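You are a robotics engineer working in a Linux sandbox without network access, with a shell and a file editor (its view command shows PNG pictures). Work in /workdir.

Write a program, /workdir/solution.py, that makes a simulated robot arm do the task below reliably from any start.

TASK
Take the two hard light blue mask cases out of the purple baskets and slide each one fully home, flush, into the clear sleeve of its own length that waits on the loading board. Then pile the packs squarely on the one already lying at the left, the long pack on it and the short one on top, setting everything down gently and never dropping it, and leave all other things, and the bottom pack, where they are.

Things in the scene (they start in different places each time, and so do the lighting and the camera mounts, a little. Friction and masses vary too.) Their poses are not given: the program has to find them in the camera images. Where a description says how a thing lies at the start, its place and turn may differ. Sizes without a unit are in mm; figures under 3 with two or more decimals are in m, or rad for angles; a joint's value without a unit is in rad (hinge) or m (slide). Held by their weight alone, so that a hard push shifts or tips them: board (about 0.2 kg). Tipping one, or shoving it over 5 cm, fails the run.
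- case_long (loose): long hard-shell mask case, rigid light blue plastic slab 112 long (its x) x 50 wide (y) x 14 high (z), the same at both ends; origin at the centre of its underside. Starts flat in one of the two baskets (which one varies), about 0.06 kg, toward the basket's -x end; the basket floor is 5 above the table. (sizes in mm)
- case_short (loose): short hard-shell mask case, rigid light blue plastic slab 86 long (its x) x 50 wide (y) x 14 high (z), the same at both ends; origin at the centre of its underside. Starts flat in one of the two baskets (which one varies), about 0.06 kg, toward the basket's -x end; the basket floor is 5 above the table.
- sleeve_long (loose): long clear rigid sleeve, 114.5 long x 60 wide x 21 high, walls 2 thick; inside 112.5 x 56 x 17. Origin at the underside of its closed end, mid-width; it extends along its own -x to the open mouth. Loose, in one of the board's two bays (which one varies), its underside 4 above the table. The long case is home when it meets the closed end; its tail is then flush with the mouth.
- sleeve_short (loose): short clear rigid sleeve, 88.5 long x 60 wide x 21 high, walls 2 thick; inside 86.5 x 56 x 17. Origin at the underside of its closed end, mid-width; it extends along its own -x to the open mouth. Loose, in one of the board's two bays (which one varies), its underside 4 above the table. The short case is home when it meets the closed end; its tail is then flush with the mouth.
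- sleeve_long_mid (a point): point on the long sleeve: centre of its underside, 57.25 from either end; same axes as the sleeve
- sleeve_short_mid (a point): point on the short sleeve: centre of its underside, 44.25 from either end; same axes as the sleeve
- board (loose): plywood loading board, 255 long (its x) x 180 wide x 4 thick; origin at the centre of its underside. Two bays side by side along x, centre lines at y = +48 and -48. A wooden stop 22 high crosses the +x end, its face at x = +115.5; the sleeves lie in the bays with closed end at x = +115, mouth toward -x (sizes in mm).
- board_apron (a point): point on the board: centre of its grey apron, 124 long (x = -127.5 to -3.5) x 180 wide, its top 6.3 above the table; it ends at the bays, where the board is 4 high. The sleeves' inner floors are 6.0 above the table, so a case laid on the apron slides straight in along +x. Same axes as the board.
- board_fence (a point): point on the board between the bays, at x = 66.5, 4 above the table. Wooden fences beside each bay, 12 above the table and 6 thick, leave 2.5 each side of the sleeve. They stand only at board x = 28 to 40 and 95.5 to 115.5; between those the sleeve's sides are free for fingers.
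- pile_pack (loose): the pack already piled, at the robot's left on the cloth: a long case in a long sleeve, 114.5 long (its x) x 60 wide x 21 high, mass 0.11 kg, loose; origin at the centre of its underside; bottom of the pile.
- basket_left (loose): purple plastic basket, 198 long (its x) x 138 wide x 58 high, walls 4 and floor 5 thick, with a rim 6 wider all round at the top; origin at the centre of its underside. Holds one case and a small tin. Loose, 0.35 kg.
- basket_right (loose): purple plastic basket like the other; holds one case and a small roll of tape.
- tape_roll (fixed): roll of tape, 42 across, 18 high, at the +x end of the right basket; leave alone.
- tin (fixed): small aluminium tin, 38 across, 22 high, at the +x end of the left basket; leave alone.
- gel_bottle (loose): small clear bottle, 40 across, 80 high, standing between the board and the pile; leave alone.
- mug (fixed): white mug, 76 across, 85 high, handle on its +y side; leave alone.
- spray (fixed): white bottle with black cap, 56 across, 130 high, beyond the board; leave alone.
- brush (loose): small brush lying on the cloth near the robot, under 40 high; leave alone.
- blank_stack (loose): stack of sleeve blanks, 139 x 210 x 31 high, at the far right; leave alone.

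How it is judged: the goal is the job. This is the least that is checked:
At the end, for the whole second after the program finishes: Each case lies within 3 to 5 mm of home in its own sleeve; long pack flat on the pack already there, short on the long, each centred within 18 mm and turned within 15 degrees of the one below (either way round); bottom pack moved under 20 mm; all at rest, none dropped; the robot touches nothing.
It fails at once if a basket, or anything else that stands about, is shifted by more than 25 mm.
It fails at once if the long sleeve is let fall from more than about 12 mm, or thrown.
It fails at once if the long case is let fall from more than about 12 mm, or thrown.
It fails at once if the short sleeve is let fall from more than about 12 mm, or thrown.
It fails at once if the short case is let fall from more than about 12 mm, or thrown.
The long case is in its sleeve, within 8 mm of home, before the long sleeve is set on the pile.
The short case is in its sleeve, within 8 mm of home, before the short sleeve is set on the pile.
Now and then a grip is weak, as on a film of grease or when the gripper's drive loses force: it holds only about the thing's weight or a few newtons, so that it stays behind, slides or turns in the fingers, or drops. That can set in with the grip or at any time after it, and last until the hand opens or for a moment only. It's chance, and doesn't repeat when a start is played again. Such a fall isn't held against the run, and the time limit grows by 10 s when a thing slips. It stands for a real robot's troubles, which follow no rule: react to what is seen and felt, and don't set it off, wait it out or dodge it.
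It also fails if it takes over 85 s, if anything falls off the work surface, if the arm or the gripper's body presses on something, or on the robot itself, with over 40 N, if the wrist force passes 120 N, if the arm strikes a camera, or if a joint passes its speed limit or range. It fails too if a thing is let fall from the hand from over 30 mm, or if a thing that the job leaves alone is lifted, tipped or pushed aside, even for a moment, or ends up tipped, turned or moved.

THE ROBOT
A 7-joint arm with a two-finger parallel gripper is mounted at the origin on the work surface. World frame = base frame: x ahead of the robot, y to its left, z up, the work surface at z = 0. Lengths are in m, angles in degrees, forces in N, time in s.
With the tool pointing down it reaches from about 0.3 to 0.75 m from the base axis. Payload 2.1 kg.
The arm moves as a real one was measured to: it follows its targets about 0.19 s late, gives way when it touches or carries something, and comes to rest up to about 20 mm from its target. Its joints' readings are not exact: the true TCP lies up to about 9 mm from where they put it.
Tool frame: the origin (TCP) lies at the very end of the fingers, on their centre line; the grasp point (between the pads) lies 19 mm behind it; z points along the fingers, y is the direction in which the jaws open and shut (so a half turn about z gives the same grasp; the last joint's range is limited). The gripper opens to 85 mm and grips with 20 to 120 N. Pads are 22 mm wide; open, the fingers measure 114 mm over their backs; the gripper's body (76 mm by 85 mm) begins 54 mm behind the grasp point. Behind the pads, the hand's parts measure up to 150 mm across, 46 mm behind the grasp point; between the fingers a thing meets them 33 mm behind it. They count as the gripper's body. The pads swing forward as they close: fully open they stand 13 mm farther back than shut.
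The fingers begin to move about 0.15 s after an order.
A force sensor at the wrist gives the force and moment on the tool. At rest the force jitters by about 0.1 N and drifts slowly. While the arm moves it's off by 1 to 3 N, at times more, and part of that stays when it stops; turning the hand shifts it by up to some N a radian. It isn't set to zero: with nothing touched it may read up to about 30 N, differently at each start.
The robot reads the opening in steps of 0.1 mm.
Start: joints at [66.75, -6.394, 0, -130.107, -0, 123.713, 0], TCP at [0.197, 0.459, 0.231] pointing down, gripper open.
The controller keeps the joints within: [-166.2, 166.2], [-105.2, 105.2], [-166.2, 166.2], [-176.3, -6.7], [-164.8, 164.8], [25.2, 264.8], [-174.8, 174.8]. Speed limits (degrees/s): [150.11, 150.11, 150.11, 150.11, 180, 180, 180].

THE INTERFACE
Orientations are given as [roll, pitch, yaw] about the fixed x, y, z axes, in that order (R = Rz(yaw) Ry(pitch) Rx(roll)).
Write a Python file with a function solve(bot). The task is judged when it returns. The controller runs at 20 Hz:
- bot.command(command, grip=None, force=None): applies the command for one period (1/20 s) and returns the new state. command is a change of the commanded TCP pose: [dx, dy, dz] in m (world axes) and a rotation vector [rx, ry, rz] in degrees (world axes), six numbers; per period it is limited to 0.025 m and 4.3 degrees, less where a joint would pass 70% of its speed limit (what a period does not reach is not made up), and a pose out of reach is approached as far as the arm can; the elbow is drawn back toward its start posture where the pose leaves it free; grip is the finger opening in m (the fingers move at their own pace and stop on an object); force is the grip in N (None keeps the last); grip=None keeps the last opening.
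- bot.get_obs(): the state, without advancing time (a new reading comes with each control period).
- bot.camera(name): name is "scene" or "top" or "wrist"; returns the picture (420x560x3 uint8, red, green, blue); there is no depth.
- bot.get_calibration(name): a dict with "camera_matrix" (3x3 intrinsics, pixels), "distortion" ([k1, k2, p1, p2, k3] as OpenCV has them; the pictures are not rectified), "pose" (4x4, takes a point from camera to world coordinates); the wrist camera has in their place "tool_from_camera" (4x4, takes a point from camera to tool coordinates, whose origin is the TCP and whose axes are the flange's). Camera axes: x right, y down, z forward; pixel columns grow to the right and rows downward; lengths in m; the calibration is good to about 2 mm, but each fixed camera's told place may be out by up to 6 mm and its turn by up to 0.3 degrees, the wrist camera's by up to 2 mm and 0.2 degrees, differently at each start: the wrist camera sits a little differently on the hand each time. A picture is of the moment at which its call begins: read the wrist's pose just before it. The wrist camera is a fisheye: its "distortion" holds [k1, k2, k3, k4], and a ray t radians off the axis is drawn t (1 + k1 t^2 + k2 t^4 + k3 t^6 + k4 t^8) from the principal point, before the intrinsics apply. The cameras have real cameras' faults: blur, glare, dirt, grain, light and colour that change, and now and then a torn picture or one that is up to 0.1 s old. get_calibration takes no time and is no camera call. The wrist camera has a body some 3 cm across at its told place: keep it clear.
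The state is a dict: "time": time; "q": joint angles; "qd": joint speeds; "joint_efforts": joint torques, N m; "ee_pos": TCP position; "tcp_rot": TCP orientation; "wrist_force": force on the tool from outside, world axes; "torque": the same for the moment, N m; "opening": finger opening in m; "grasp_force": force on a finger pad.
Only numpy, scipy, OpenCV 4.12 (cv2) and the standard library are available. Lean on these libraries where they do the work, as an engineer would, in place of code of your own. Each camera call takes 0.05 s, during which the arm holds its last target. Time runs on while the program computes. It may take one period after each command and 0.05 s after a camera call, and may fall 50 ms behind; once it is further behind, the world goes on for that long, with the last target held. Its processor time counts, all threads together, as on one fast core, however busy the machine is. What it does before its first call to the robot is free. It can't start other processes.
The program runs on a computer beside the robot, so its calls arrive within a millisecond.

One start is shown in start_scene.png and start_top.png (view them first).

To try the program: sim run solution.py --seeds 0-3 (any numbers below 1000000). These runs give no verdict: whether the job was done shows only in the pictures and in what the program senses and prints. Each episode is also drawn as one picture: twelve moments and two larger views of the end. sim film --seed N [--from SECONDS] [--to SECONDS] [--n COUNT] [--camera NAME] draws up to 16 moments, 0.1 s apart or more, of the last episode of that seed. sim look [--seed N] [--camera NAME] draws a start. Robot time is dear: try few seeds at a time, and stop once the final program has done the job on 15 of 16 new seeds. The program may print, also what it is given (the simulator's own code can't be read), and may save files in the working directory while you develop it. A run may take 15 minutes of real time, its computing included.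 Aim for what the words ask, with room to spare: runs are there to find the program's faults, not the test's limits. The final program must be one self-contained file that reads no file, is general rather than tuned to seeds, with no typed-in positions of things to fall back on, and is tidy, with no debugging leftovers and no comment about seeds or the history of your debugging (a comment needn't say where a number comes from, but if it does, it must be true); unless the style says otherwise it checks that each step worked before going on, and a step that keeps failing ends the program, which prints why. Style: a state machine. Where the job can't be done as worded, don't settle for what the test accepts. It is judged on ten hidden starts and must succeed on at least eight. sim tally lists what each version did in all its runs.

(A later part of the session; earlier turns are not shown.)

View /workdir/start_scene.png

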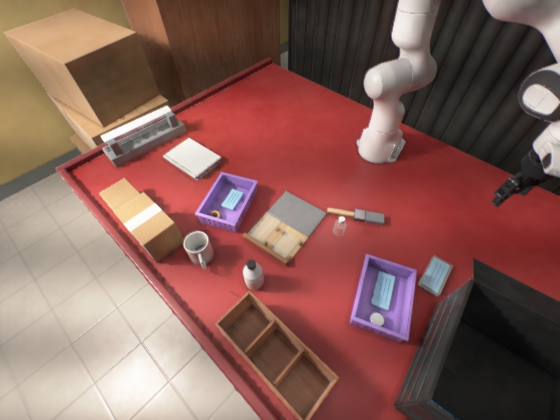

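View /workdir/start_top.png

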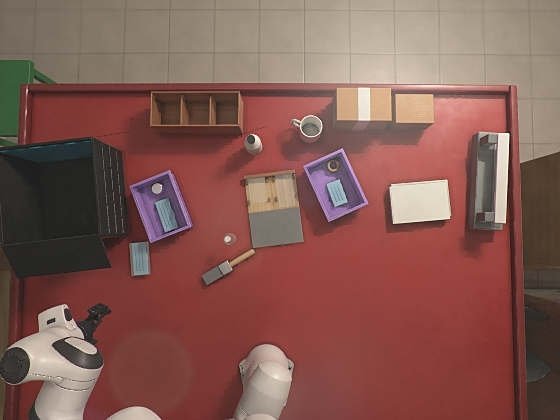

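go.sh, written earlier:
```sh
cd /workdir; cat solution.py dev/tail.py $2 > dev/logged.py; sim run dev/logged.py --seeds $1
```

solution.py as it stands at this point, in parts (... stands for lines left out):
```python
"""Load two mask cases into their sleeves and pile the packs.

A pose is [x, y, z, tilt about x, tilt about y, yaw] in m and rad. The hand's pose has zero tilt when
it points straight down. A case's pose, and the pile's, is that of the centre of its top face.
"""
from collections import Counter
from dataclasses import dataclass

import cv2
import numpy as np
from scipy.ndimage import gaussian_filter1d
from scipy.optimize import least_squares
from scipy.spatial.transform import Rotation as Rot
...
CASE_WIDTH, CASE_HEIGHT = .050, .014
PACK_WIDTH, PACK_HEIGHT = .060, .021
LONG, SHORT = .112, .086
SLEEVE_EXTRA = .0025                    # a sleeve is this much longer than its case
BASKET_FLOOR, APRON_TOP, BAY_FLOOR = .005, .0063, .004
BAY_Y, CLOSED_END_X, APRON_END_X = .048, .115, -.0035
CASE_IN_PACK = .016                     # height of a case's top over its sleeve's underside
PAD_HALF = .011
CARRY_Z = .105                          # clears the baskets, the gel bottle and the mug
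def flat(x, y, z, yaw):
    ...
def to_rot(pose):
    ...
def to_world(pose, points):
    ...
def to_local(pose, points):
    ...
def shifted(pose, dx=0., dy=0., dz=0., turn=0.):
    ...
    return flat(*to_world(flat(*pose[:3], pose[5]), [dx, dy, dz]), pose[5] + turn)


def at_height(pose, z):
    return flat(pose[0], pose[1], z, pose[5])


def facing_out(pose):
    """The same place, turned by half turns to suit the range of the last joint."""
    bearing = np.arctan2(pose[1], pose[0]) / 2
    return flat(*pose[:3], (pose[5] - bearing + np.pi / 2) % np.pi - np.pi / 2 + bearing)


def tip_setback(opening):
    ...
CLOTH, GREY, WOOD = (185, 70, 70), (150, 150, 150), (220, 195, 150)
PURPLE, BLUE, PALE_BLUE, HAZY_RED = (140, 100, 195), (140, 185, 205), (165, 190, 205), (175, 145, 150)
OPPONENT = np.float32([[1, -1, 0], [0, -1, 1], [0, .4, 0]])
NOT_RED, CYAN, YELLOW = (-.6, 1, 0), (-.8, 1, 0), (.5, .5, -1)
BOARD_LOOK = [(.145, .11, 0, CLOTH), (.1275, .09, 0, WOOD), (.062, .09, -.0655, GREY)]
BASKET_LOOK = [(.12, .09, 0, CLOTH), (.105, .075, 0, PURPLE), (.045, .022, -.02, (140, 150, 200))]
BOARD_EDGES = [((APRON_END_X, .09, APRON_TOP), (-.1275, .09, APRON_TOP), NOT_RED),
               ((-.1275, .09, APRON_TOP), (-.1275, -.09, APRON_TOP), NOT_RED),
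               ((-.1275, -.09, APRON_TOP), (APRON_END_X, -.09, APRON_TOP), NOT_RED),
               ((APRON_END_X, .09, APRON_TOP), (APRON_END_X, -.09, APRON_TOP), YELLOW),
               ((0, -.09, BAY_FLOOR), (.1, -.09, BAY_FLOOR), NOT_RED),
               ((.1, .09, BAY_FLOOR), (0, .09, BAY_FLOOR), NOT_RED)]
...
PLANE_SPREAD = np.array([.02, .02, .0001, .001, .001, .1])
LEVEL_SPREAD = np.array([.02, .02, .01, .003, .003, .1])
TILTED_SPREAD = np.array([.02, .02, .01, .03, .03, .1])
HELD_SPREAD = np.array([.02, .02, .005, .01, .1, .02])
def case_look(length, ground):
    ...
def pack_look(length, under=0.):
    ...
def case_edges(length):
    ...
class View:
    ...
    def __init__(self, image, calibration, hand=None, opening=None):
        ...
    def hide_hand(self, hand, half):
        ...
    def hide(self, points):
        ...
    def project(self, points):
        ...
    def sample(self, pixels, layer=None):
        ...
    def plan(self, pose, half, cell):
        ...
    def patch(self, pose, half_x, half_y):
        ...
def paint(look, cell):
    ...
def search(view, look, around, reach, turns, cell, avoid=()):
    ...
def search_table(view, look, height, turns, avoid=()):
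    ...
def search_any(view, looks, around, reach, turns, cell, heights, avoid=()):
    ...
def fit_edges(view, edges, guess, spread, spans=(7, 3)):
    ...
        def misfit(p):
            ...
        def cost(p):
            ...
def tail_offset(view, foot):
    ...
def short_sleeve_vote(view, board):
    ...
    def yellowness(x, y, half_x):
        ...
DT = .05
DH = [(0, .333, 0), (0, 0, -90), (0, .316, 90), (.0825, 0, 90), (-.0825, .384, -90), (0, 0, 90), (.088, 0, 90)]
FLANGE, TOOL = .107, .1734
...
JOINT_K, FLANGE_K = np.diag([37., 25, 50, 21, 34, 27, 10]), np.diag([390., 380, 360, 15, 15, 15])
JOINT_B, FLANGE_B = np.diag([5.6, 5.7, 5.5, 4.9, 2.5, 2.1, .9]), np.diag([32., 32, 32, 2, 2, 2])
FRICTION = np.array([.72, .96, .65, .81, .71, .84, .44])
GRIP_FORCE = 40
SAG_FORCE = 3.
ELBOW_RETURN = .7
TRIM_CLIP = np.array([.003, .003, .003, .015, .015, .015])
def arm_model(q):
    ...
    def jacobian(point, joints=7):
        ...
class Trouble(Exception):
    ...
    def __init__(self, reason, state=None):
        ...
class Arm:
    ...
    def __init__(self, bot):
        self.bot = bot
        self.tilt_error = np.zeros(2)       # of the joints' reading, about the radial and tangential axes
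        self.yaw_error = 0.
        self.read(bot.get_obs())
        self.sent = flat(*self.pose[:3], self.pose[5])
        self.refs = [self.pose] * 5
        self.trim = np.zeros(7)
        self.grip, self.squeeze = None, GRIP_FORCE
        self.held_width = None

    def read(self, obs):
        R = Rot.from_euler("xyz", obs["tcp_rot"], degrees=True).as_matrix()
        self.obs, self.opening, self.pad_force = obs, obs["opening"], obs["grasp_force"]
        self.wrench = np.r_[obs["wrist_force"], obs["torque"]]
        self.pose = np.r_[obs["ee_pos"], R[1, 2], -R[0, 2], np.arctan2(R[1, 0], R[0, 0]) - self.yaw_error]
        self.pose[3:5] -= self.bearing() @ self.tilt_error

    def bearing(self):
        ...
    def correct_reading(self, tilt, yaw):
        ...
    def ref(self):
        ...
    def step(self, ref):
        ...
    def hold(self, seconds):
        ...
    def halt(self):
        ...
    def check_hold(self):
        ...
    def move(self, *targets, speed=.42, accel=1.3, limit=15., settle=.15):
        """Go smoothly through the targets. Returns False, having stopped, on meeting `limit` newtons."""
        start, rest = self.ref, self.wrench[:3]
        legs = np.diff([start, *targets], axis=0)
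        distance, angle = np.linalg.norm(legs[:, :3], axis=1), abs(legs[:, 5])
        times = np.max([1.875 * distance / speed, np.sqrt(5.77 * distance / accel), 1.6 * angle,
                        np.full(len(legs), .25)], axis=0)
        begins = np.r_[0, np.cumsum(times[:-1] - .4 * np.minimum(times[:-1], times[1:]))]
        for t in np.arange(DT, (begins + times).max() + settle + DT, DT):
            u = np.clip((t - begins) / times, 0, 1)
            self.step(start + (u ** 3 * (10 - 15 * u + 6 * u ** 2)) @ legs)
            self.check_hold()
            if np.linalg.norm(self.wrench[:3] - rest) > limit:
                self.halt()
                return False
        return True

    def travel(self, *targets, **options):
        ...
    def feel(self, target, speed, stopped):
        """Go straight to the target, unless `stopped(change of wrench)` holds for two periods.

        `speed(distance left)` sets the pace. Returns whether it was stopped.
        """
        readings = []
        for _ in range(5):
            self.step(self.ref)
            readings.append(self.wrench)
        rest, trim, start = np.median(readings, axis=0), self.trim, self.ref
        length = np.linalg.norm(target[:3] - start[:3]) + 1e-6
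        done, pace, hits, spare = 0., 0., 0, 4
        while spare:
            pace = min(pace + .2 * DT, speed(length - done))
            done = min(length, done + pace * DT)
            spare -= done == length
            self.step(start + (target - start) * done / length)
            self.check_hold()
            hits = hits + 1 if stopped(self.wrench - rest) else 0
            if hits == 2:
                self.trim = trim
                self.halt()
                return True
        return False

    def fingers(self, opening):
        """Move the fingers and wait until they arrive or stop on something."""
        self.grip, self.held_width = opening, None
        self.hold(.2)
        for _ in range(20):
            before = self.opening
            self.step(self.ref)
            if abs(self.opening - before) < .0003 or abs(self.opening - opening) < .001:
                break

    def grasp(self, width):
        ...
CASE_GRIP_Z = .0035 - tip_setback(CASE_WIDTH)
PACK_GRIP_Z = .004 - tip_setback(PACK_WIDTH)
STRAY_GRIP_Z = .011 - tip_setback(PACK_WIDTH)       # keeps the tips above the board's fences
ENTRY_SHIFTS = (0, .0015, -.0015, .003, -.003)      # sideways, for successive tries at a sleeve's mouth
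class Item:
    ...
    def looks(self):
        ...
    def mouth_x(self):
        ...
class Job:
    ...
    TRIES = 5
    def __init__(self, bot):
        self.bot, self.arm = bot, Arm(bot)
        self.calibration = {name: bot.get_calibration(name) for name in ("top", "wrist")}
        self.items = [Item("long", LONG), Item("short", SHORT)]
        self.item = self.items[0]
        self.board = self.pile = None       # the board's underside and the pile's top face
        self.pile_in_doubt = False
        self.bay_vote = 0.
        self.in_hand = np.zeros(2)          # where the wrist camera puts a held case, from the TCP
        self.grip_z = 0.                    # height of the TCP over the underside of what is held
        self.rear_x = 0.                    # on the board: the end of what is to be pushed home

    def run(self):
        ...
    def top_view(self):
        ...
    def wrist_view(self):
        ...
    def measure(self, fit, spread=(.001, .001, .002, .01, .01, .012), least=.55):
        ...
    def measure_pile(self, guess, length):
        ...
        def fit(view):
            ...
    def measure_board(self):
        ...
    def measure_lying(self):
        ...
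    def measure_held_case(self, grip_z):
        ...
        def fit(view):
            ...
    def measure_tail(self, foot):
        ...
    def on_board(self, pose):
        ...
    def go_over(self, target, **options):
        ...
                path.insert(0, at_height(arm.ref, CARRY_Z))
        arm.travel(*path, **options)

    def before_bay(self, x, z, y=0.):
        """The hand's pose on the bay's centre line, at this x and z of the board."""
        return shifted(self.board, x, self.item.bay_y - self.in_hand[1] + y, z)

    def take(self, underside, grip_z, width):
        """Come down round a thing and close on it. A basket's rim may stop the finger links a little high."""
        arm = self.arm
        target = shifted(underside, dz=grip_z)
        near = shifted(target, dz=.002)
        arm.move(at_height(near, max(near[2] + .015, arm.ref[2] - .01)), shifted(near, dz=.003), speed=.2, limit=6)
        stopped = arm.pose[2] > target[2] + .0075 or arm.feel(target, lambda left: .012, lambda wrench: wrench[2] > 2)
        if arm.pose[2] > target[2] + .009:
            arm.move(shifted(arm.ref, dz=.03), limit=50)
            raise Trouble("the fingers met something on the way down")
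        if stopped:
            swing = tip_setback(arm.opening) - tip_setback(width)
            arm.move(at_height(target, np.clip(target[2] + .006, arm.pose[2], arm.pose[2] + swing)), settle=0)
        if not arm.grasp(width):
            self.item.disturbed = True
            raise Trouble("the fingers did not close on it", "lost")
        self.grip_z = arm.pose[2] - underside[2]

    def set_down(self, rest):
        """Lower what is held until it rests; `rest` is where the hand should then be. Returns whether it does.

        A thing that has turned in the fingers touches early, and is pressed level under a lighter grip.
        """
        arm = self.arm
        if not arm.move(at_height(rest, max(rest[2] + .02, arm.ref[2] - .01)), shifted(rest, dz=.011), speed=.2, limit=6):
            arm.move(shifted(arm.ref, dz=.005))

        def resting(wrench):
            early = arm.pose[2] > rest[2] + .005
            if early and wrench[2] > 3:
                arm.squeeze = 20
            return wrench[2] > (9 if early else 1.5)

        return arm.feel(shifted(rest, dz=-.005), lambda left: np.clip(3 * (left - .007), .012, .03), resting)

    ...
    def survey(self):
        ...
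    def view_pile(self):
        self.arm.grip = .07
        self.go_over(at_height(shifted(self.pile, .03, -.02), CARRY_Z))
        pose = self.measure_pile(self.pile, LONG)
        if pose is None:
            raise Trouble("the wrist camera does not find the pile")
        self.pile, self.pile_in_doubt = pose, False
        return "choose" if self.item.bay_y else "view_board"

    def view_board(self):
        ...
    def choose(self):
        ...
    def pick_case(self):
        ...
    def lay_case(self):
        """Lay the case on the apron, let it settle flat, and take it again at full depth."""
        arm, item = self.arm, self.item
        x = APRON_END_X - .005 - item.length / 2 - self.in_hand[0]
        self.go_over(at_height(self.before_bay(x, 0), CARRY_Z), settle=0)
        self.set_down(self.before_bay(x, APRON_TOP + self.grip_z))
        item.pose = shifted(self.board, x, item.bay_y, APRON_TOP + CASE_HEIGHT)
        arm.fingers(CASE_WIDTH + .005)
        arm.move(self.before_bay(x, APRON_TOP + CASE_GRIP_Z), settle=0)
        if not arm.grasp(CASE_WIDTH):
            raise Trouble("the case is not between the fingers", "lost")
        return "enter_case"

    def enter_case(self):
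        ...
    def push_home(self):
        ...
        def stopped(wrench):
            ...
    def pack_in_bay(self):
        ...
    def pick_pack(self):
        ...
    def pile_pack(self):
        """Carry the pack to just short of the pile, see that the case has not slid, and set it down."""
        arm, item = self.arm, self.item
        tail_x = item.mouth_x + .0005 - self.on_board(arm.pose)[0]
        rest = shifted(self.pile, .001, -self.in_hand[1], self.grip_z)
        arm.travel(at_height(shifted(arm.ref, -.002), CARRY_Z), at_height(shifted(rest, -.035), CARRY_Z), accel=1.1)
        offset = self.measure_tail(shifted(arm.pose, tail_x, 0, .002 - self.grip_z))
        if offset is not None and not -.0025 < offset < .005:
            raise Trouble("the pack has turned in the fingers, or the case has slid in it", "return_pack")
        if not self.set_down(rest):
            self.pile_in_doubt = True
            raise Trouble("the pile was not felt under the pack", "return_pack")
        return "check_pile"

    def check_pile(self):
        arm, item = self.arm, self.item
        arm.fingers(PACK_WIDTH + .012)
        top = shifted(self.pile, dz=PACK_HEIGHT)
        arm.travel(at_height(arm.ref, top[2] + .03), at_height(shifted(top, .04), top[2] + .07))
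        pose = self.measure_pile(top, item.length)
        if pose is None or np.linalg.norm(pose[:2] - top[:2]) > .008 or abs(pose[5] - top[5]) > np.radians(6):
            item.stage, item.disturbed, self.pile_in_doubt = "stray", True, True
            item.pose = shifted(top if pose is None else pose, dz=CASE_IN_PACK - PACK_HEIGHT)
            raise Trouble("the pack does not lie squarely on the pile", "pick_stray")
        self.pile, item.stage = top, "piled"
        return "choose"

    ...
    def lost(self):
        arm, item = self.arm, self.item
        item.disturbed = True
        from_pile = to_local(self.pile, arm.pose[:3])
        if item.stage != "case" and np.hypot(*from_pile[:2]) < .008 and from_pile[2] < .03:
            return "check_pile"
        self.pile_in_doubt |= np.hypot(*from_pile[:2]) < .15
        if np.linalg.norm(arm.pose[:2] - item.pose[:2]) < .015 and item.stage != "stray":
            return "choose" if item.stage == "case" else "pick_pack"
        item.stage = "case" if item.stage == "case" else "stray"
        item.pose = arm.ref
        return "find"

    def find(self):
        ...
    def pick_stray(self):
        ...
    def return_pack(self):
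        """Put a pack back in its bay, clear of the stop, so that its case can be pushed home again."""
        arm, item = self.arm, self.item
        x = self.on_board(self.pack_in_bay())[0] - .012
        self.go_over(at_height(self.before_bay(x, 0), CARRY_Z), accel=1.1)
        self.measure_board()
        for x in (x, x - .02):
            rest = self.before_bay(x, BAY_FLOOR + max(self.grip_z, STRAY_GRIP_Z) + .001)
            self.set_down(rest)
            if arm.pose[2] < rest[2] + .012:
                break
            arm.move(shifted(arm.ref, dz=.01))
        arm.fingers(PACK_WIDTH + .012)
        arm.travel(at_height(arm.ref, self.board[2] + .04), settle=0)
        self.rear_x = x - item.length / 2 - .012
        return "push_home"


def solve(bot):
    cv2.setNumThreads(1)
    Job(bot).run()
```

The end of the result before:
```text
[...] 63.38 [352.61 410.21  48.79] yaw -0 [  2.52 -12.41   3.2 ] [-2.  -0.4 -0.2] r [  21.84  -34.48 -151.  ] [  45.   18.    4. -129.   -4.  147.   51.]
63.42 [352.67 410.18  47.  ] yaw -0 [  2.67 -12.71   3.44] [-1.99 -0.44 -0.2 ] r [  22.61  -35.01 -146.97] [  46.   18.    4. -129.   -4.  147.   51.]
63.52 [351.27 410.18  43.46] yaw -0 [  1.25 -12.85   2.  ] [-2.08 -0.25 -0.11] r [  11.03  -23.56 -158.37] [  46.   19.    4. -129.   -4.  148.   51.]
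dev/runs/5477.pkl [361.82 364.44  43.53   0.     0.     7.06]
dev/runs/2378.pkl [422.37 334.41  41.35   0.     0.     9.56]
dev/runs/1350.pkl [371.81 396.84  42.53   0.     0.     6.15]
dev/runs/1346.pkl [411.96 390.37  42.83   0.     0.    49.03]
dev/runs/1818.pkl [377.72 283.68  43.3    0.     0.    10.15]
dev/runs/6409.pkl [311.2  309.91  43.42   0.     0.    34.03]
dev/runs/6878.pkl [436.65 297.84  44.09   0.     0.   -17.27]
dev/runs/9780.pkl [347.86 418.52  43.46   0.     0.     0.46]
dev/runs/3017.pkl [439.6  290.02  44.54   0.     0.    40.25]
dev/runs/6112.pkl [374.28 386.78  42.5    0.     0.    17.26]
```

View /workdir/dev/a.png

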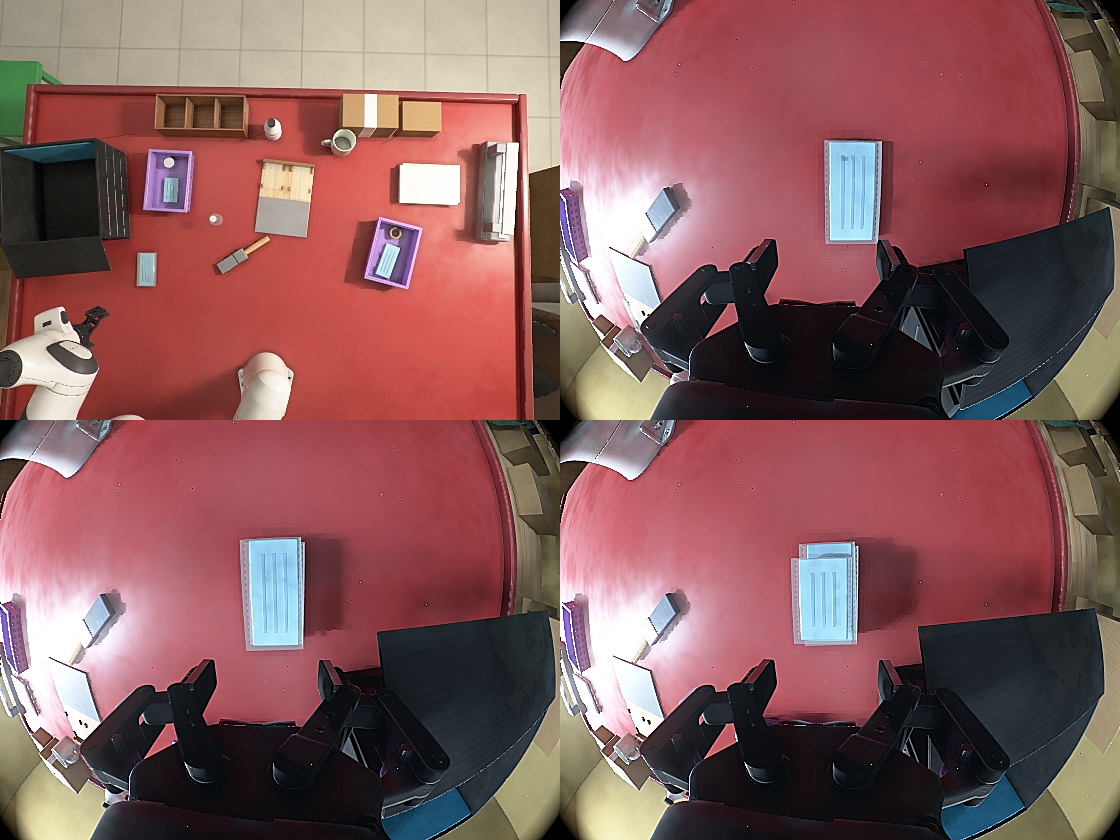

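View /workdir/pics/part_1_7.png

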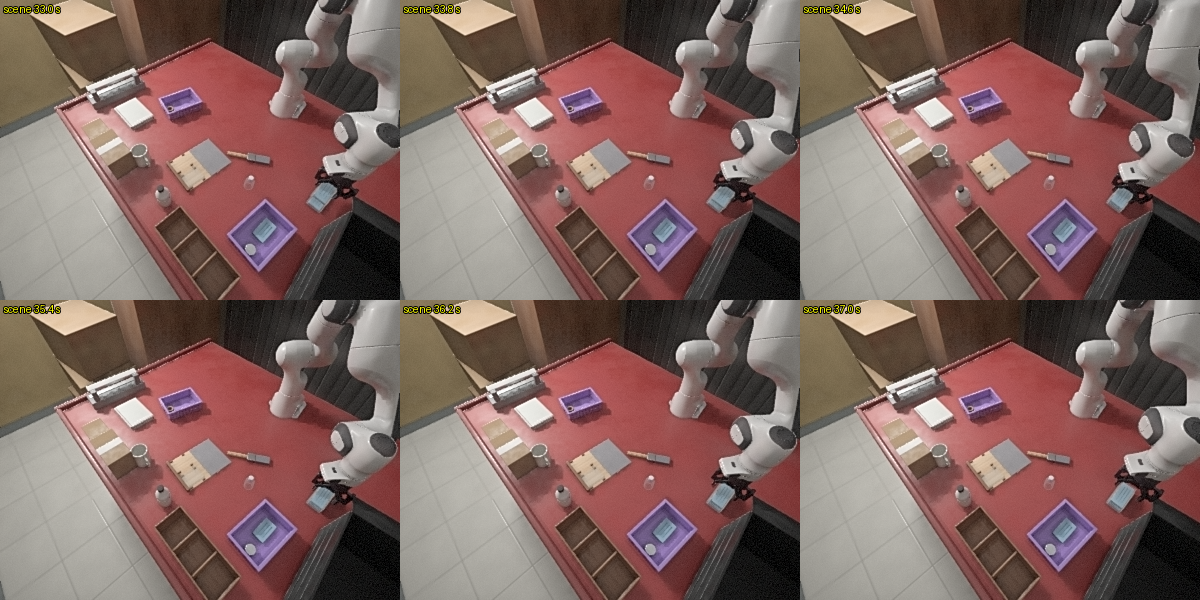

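```bash
cd /workdir; python3 - <<'E'
s=open('solution.py').read()
def rep(a,b,n=1):
    global s
    assert s.count(a)==n,(a,s.count(a))
    s=s.replace(a,b)
def between(a,b,new):
    global s
    i=s.index(a);j=s.index(b,i);s=s[:i]+new+s[j:]
rep("import Counter","import Counter, deque")
rep("        self.yaw_error = 0.\n","        self.yaw_error = 0.\n        self.wrenches = deque(maxlen=5)\n        self.contact = np.zeros(3)          # the force that stopped the last move\n")
rep("""obs["torque"]]\n""","""obs["torque"]]\n        self.wrenches.append(self.wrench)\n""")
rep("start, rest = self.ref, self.wrench[:3]","start, rest = self.ref, np.median(self.wrenches, axis=0)")
rep("            if np.linalg.norm(self.wrench[:3] - rest) > limit:","            self.contact = (self.wrench - rest)[:3]\n            if np.linalg.norm(self.contact) > limit:")
rep("""        readings = []
        for _ in range(5):
            self.step(self.ref)
            readings.append(self.wrench)
        rest, trim, start = np.median(readings, axis=0), self.trim, self.ref
""","""        self.hold(.2)
        rest, trim, start = np.median(self.wrenches, axis=0), self.trim, self.ref
""")
rep("def facing_out(",'''def rightward(pose, distance):
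    return pose - [0, distance, 0, 0, 0, 0]


def facing_out(''')
rep("        self.pile_in_doubt = False\n","        self.pile_in_doubt = False\n        self.aside = 0.                     # how far right of the pile the hand must keep to pass the bin\n")
rep("self.go_over(at_height(shifted(self.pile, .03, -.02), CARRY_Z))","self.go_over(self.beside_pile(.02))")
rep("    def take(self",'''    def beside_pile(self, x):
        """A place over the pile that keeps the hand away from the tall bin at its left."""
        return at_height(rightward(shifted(self.pile, x), .035), CARRY_Z)

    def take(self''')
between("    def set_down(self","        def resting",'''    def lower(self, rest, speed=.2):
        """Bring what is held to just over its place. Returns False, having backed off, if it meets something."""
        arm = self.arm
        if arm.move(at_height(rest, max(rest[2] + .02, arm.ref[2] - .005)), shifted(rest, dz=.01), speed=speed, limit=5.5):
            return True
        contact = arm.contact
        arm.move(shifted(arm.ref, dz=.005) + np.r_[.004 * contact[:2] / np.linalg.norm(contact), 0, 0, 0, 0], limit=30)
        arm.contact = contact
        return False

    def set_down(self, rest):
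        """Feel down until what is held rests; `rest` is where the hand should then be. Returns whether it does.

        A thing that has turned in the fingers touches early, and is pressed level under a lighter grip.
        """
        arm = self.arm
        if np.linalg.norm(arm.ref[:2] - rest[:2]) > .001:
            arm.move(at_height(rest, arm.ref[2]), speed=.05)

''')
rep("        self.set_down(self.before_bay(x, APRON_TOP + self.grip_z))\n","        rest = self.before_bay(x, APRON_TOP + self.grip_z)\n        self.lower(rest)\n        self.set_down(rest)\n")
rep("            self.set_down(rest)\n            if arm.pose","            self.lower(rest)\n            self.set_down(rest)\n            if arm.pose")
between("        rest = shifted(self.pile, .001","        offset = self.measure_tail(shifted(arm.pose","""        arm.travel(at_height(shifted(arm.ref, -.002), CARRY_Z), self.beside_pile(-.035), accel=1.1)
""")
rep("""        if not self.set_down(rest):
""","""        for _ in range(4):
            rest = rightward(shifted(self.pile, .001, -self.in_hand[1], self.grip_z), self.aside)
            if self.lower(rest, speed=.11) or arm.contact[1] > -2 or self.aside >= .012:
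                break
            self.aside += .004
        if not self.set_down(rest):
""")
between("        arm.fingers(PACK_WIDTH + .012)\n        top","        if pose is None or np","""        arm.fingers(PACK_WIDTH + .012)
        top = rightward(shifted(self.pile, dz=PACK_HEIGHT), self.aside)
        if self.aside:
            arm.move(rightward(arm.ref, .003), settle=0)
        while not arm.move(at_height(arm.ref, CARRY_Z), speed=.15, limit=6, settle=0):
            if arm.ref[1] < top[1] - .03:
                raise Trouble("the hand cannot rise from the pile")
            arm.move(rightward(arm.ref, .004), limit=30)
        arm.travel(shifted(self.beside_pile(.025), dz=.01))
        pose = self.measure_pile(top, item.length)
""")
rep("top[:2]) > .008","top[:2]) > .01")
rep("        self.pile, item.stage = top, \"piled\"","        self.pile, item.stage = shifted(self.pile, dz=PACK_HEIGHT), \"piled\"")
rep("        self.pile, self.pile_in_doubt = pose, False","        self.pile, self.pile_in_doubt, self.aside = pose, False, 0.")
rep("np.hypot(*from_pile[:2]) < .008 and","np.hypot(*from_pile[:2]) < .006 + self.aside and")
open('solution.py','w').write(s)
E
cat > dev/h_drop.py <<'E'
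def _hook(j,L):
    rng=np.random.default_rng(int(abs(L.b.get_calibration('top')['pose'][0,3])*1e7))
    plan={('lay_case',rng.choice(['long','short'])):rng.uniform(.3,1.2),('pile_pack',rng.choice(['long','short'])):rng.uniform(1.0,2.6)}
    cmd=L.command;t0={}
    def g(c,grip=None,force=None):
        k=(L.state,j.item.name);t=L.b.get_obs()['time']
        if k in plan:
            t0.setdefault(k,t)
            if 0<t-t0[k]-plan[k]<.25:
                if t-t0[k]-plan[k]<=.05:print('DROP',k,round(t,1),j.arm.pose[:3]*1e3)
                grip=j.arm.held_width+.006 if j.arm.held_width else grip
        return cmd(c,grip,force)
    L.command=g
E
sh dev/go.sh 7;  sh dev/go.sh 10-13 dev/h_drop.py
```

```text
seed 7: ran (67.04 s, 0.29 s of it while the program computed)
  peaks (forces smoothed over 0.04 s; joint_speed as a share of its limit): {'wrist_N': 8.33, 'joint_speed': 0.49}
  printed:
    Both packs are piled, at 65.6 s.
    tag 9780 vote 0.153 tilt [-0.7 -0.3] yaw 1.54 in_hand [ 0.  -0.1]
    survey@0.0 view_pile@0.4 P[ 7.9 4.3 -0.5] view_board@2.5
     choose@6.3 pick_case@6.3 C[ 390.4 -410.3 20.5 -20.3] held[0.5 0.2] lay_case@11.8 down(True -0.5 gz 1.0) enter_case@16.6 B[602.4 -53.4 0.9 -5.8] held[1.1 0.2] B[602.4 -53.5 0.9 -5.8] push_home@20.0 B[602.6 -53.6 0.8 -5.5]
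     choose@24.3 pick_pack@24.3 B[603.4 -54.2 1. -5.8] tail(0.3) pile_pack@27.5 tail(1.5) down(True -1.9 gz -0.2) check_pile@35.6 P[ 1.3 2. -0.5]
     choose@37.9 pick_case@37.9 C[623.7 343.5 20.5 -1.5] held[-0.6 -0.1] lay_case@42.5 down(True -0.1 gz 1.3) enter_case@47.3 B[603.5 -53.6 1. -5.4] held[0. 0.3] B[603.7 -53.8 1.2 -5.5] push_home@50.6 B[603.6 -53.8 0.9 -5.6]
     choose@54.7 pick_pack@54.7 B[604.4 -54. 1.6 -5.7] tail(0.0) pile_pack@57.8 tail(2.8) down(True -1.2 gz -0.2) check_pile@63.7 P[-4. 0.2 -1. ]
     choose@65.7
    weak []
seed 7 drawn, picture: /workdir/pics/film_18_7.png
1 run
seed 10: stopped at 85.00 s: out of time (85.0 s, 0.5 s of it while the program computed)
  peaks (forces smoothed over 0.04 s; joint_speed as a share of its limit): {'wrist_N': 9.14, 'joint_speed': 0.53}
  printed:
    DROP ('lay_case', 'long') 10.8 [ 562.9 -326.6  107. ]
    11.6 s, lay_case (long): it slipped from the fingers
    DROP ('pile_pack', 'long') 32.5 [513.7   7.  105.8]
    33.3 s, pile_pack (long): it slipped from the fingers
seed 11: ran (91.97 s, 0.62 s of it while the program computed)
  peaks (forces smoothed over 0.04 s; joint_speed as a share of its limit): {'wrist_N': 11.07, 'joint_speed': 0.52}
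  printed:
    DROP ('lay_case', 'long') 12.2 [ 426.1 -247.8  105.2]
    12.9 s, lay_case (long): it slipped from the fingers
    DROP ('pile_pack', 'long') 34.5 [501.1 192.7 105.5]
    35.3 s, pile_pack (long): it slipped from the fingers
    Both packs are piled, at 90.5 s.
    tag 1434 vote -0.114 tilt [-0.6 -0.1] yaw 1.46 in_hand [0.  1.2]
    survey@0.0 view_pile@0.4 P[15.1 -1.4 0.5] view_board@3.5
     choose@6.9 pick_case@6.9 C[ 409.3 -294.3 19.1 -17.1] held[0. 1.2] lay_case@11.7 lost@12.9 find@12.9 pick_case@13.9 C[ 463.4 -133. 18. -12.7] held[-2.1 0.9] lay_case@18.2 down(True -3.5 gz 1.6) enter_case@22.3 B[556.3 -83.5 -0.6 -9.4] held[-2.3 2.2] B[556.3 -83.5 -0.5 -9.4] push_home@25.6 B[555.3 -83.7 -0.4 -9.7]
     choose@29.9 pick_pack@29.9 B[557.4 -84.2 -0.2 -9.8] tail(-0.5) pile_pack@32.9 lost@35.3 find@35.3 pick_stray@36.4 C[413.9 285.1 17.8 -40.1] return_pack@39.7 B[558.2 -85. 0.3 -10. ] down(True 2.0 gz 6.6) push_home@44.8 B[558.5 -84. -0.3 -10. ]
     choose@48.3 view_pile@48.3 P[ 2.1 4.3 -0.5]
     choose@50.5 pick_pack@50.5 B[558.8 -84.4 -0.2 -10.1] tail(-0.5) pile_pack@54.9 tail(0.3) down(True -1.3 gz -0.6) check_pile@60.6 P[1.8 0.3 0.5]
     choose@62.8 pick_case@62.8 C[635.1 151.8 19.1 9.6] held[-2.5 1.2] lay_case@67.6 down(False -3.3 gz 1.7) enter_case@72.4 B[559.4 -84.2 -0.1 -9.9] held[0. 2.] B[559.6 -84.3 -0.3 -10. ] push_home@75.8 B[560.3 -84.5 -0.4 -9.8]
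     choose@79.8 pick_pack@79.8 B[560.7 -84.9 -0.5 -10. ] tail(0.0) pile_pack@82.9 tail(2.5) down(True -1.7 gz -0.3) check_pile@88.7 P[-0.7 2.5 0. ]
     choose@90.6
    weak [(12.4, 0), (34.8, 0), (68.4, 12)]
seed 12: ran (52.04 s, 0.59 s of it while the program computed)
  peaks (forces smoothed over 0.04 s; joint_speed as a share of its limit): {'wrist_N': 10.44, 'joint_speed': 0.46}
  printed:
    DROP ('pile_pack', 'long') 26.9 [538.1 197.8 105.9]
    27.7 s, pile_pack (long): it slipped from the fingers
    41.8 s, push_home (long): the push did not meet the stop
    44.0 s, push_home (long): the push did not meet the stop
    46.2 s, push_home (long): the push did not meet the stop
    48.3 s, push_home (long): the push did not meet the stop
    50.6 s, push_home (long): the push did not meet the stop
    Stopping: push_home failed 5 times.
    tag 7697 vote -0.139 tilt [-0.7 -0.2] yaw 1.48 in_hand [-0.2  0.5]
    survey@0.0 view_pile@0.4 P[ 4.2 -5.4 1.3] view_board@2.4
     choose@5.9 pick_case@5.9 C[618.3 262. 21.3 -6.9] held[-1.2 0.5] lay_case@10.7 down(True 3.3 gz 1.6) enter_case@14.7 B[538.8 -21.7 1.7 2.5] held[-0.2 0.9] B[538.9 -21.8 1.7 2.5] push_home@18.1 B[538.3 -21.7 2. 2.3]
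     choose@22.5 pick_pack@22.5 B[540.4 -22. 2.3 2.2] tail(-0.2) pile_pack@25.6 lost@27.7 find@27.7 pick_stray@28.7 C[450.8 335.2 20.3 5. ] return_pack@32.0 B[541.1 -22.9 2.7 1.8] down(True 8.0 gz 7.0) push_home@37.9 B[541.3 -21.4 1.9 2. ] push_home@41.9 B[541.3 -21.4 1.9 2. ] push_home@44.1 B[541.2 -21.3 2. 2. ] push_home@46.2 B[541.1 -21.4 1.8 2. ] push_home@48.4 B[541.3 -21.4 1.9 2. ]
    weak [(11.0, 5), (27.1, 0), (32.2, 13)]
seed 13: ran (57.19 s, 1.24 s of it while the program computed)
  peaks (forces smoothed over 0.04 s; joint_speed as a share of its limit): {'wrist_N': 14.27, 'joint_speed': 0.56}
  printed:
    DROP ('pile_pack', 'long') 27.2 [477.7 193.7 106. ]
    27.9 s, pile_pack (long): it slipped from the fingers
    33.3 s, pick_stray (long): the fingers did not close on it
    39.1 s, pick_stray (long): the fingers did not close on it
    44.7 s, pick_stray (long): the fingers did not close on it
    50.2 s, pick_stray (long): the fingers did not close on it
    55.9 s, pick_stray (long): the fingers did not close on it
    Stopping: pick_stray failed 5 times.
    tag 4691 vote 0.149 tilt [-0.4 -0.1] yaw 1.69 in_hand [0.2 2.1]
    survey@0.0 view_pile@0.3 P[ 0.6 -4.7 1. ] view_board@2.6
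     choose@5.9 pick_case@5.9 C[ 429.2 -261.7 20.4 22.9] held[-0.9 2.1] lay_case@10.8 down(True -1.3 gz 5.7) enter_case@14.8 B[506.2 -29.5 1.2 -5.4] held[0.2 2.1] B[506.3 -29.5 1.1 -5.4] push_home@18.1 B[506.9 -29.6 1.1 -5.3]
     choose@22.4 pick_pack@22.4 B[507.3 -29.9 1.2 -5.3] tail(0.3) pile_pack@25.5 lost@27.9 find@27.9 pick_stray@29.0 C[441.4 311.3 19.2 -13.7] lost@33.3 find@33.3 pick_stray@34.6 C[499. 421.2 19.2 -22.7] lost@39.1 find@39.1 pick_stray@40.4 C[493.7 417.4 19.2 -18.7] lost@44.7 find@44.7 pick_stray@46.0 C[490.9 413.2 19.2 -17.7] lost@50.2 find@50.2 pick_stray@51.6 C[489. 410.2 19.2 -17.2]
    weak [(10.0, 21), (27.1, 15), (27.4, 0)]
seed 10 drawn, picture: /workdir/pics/film_22_10.png
seed 11 drawn, picture: /workdir/pics/film_22_11.png
seed 12 drawn, picture: /workdir/pics/film_22_12.png
seed 13 drawn, picture: /workdir/pics/film_22_13.png
4 run
```

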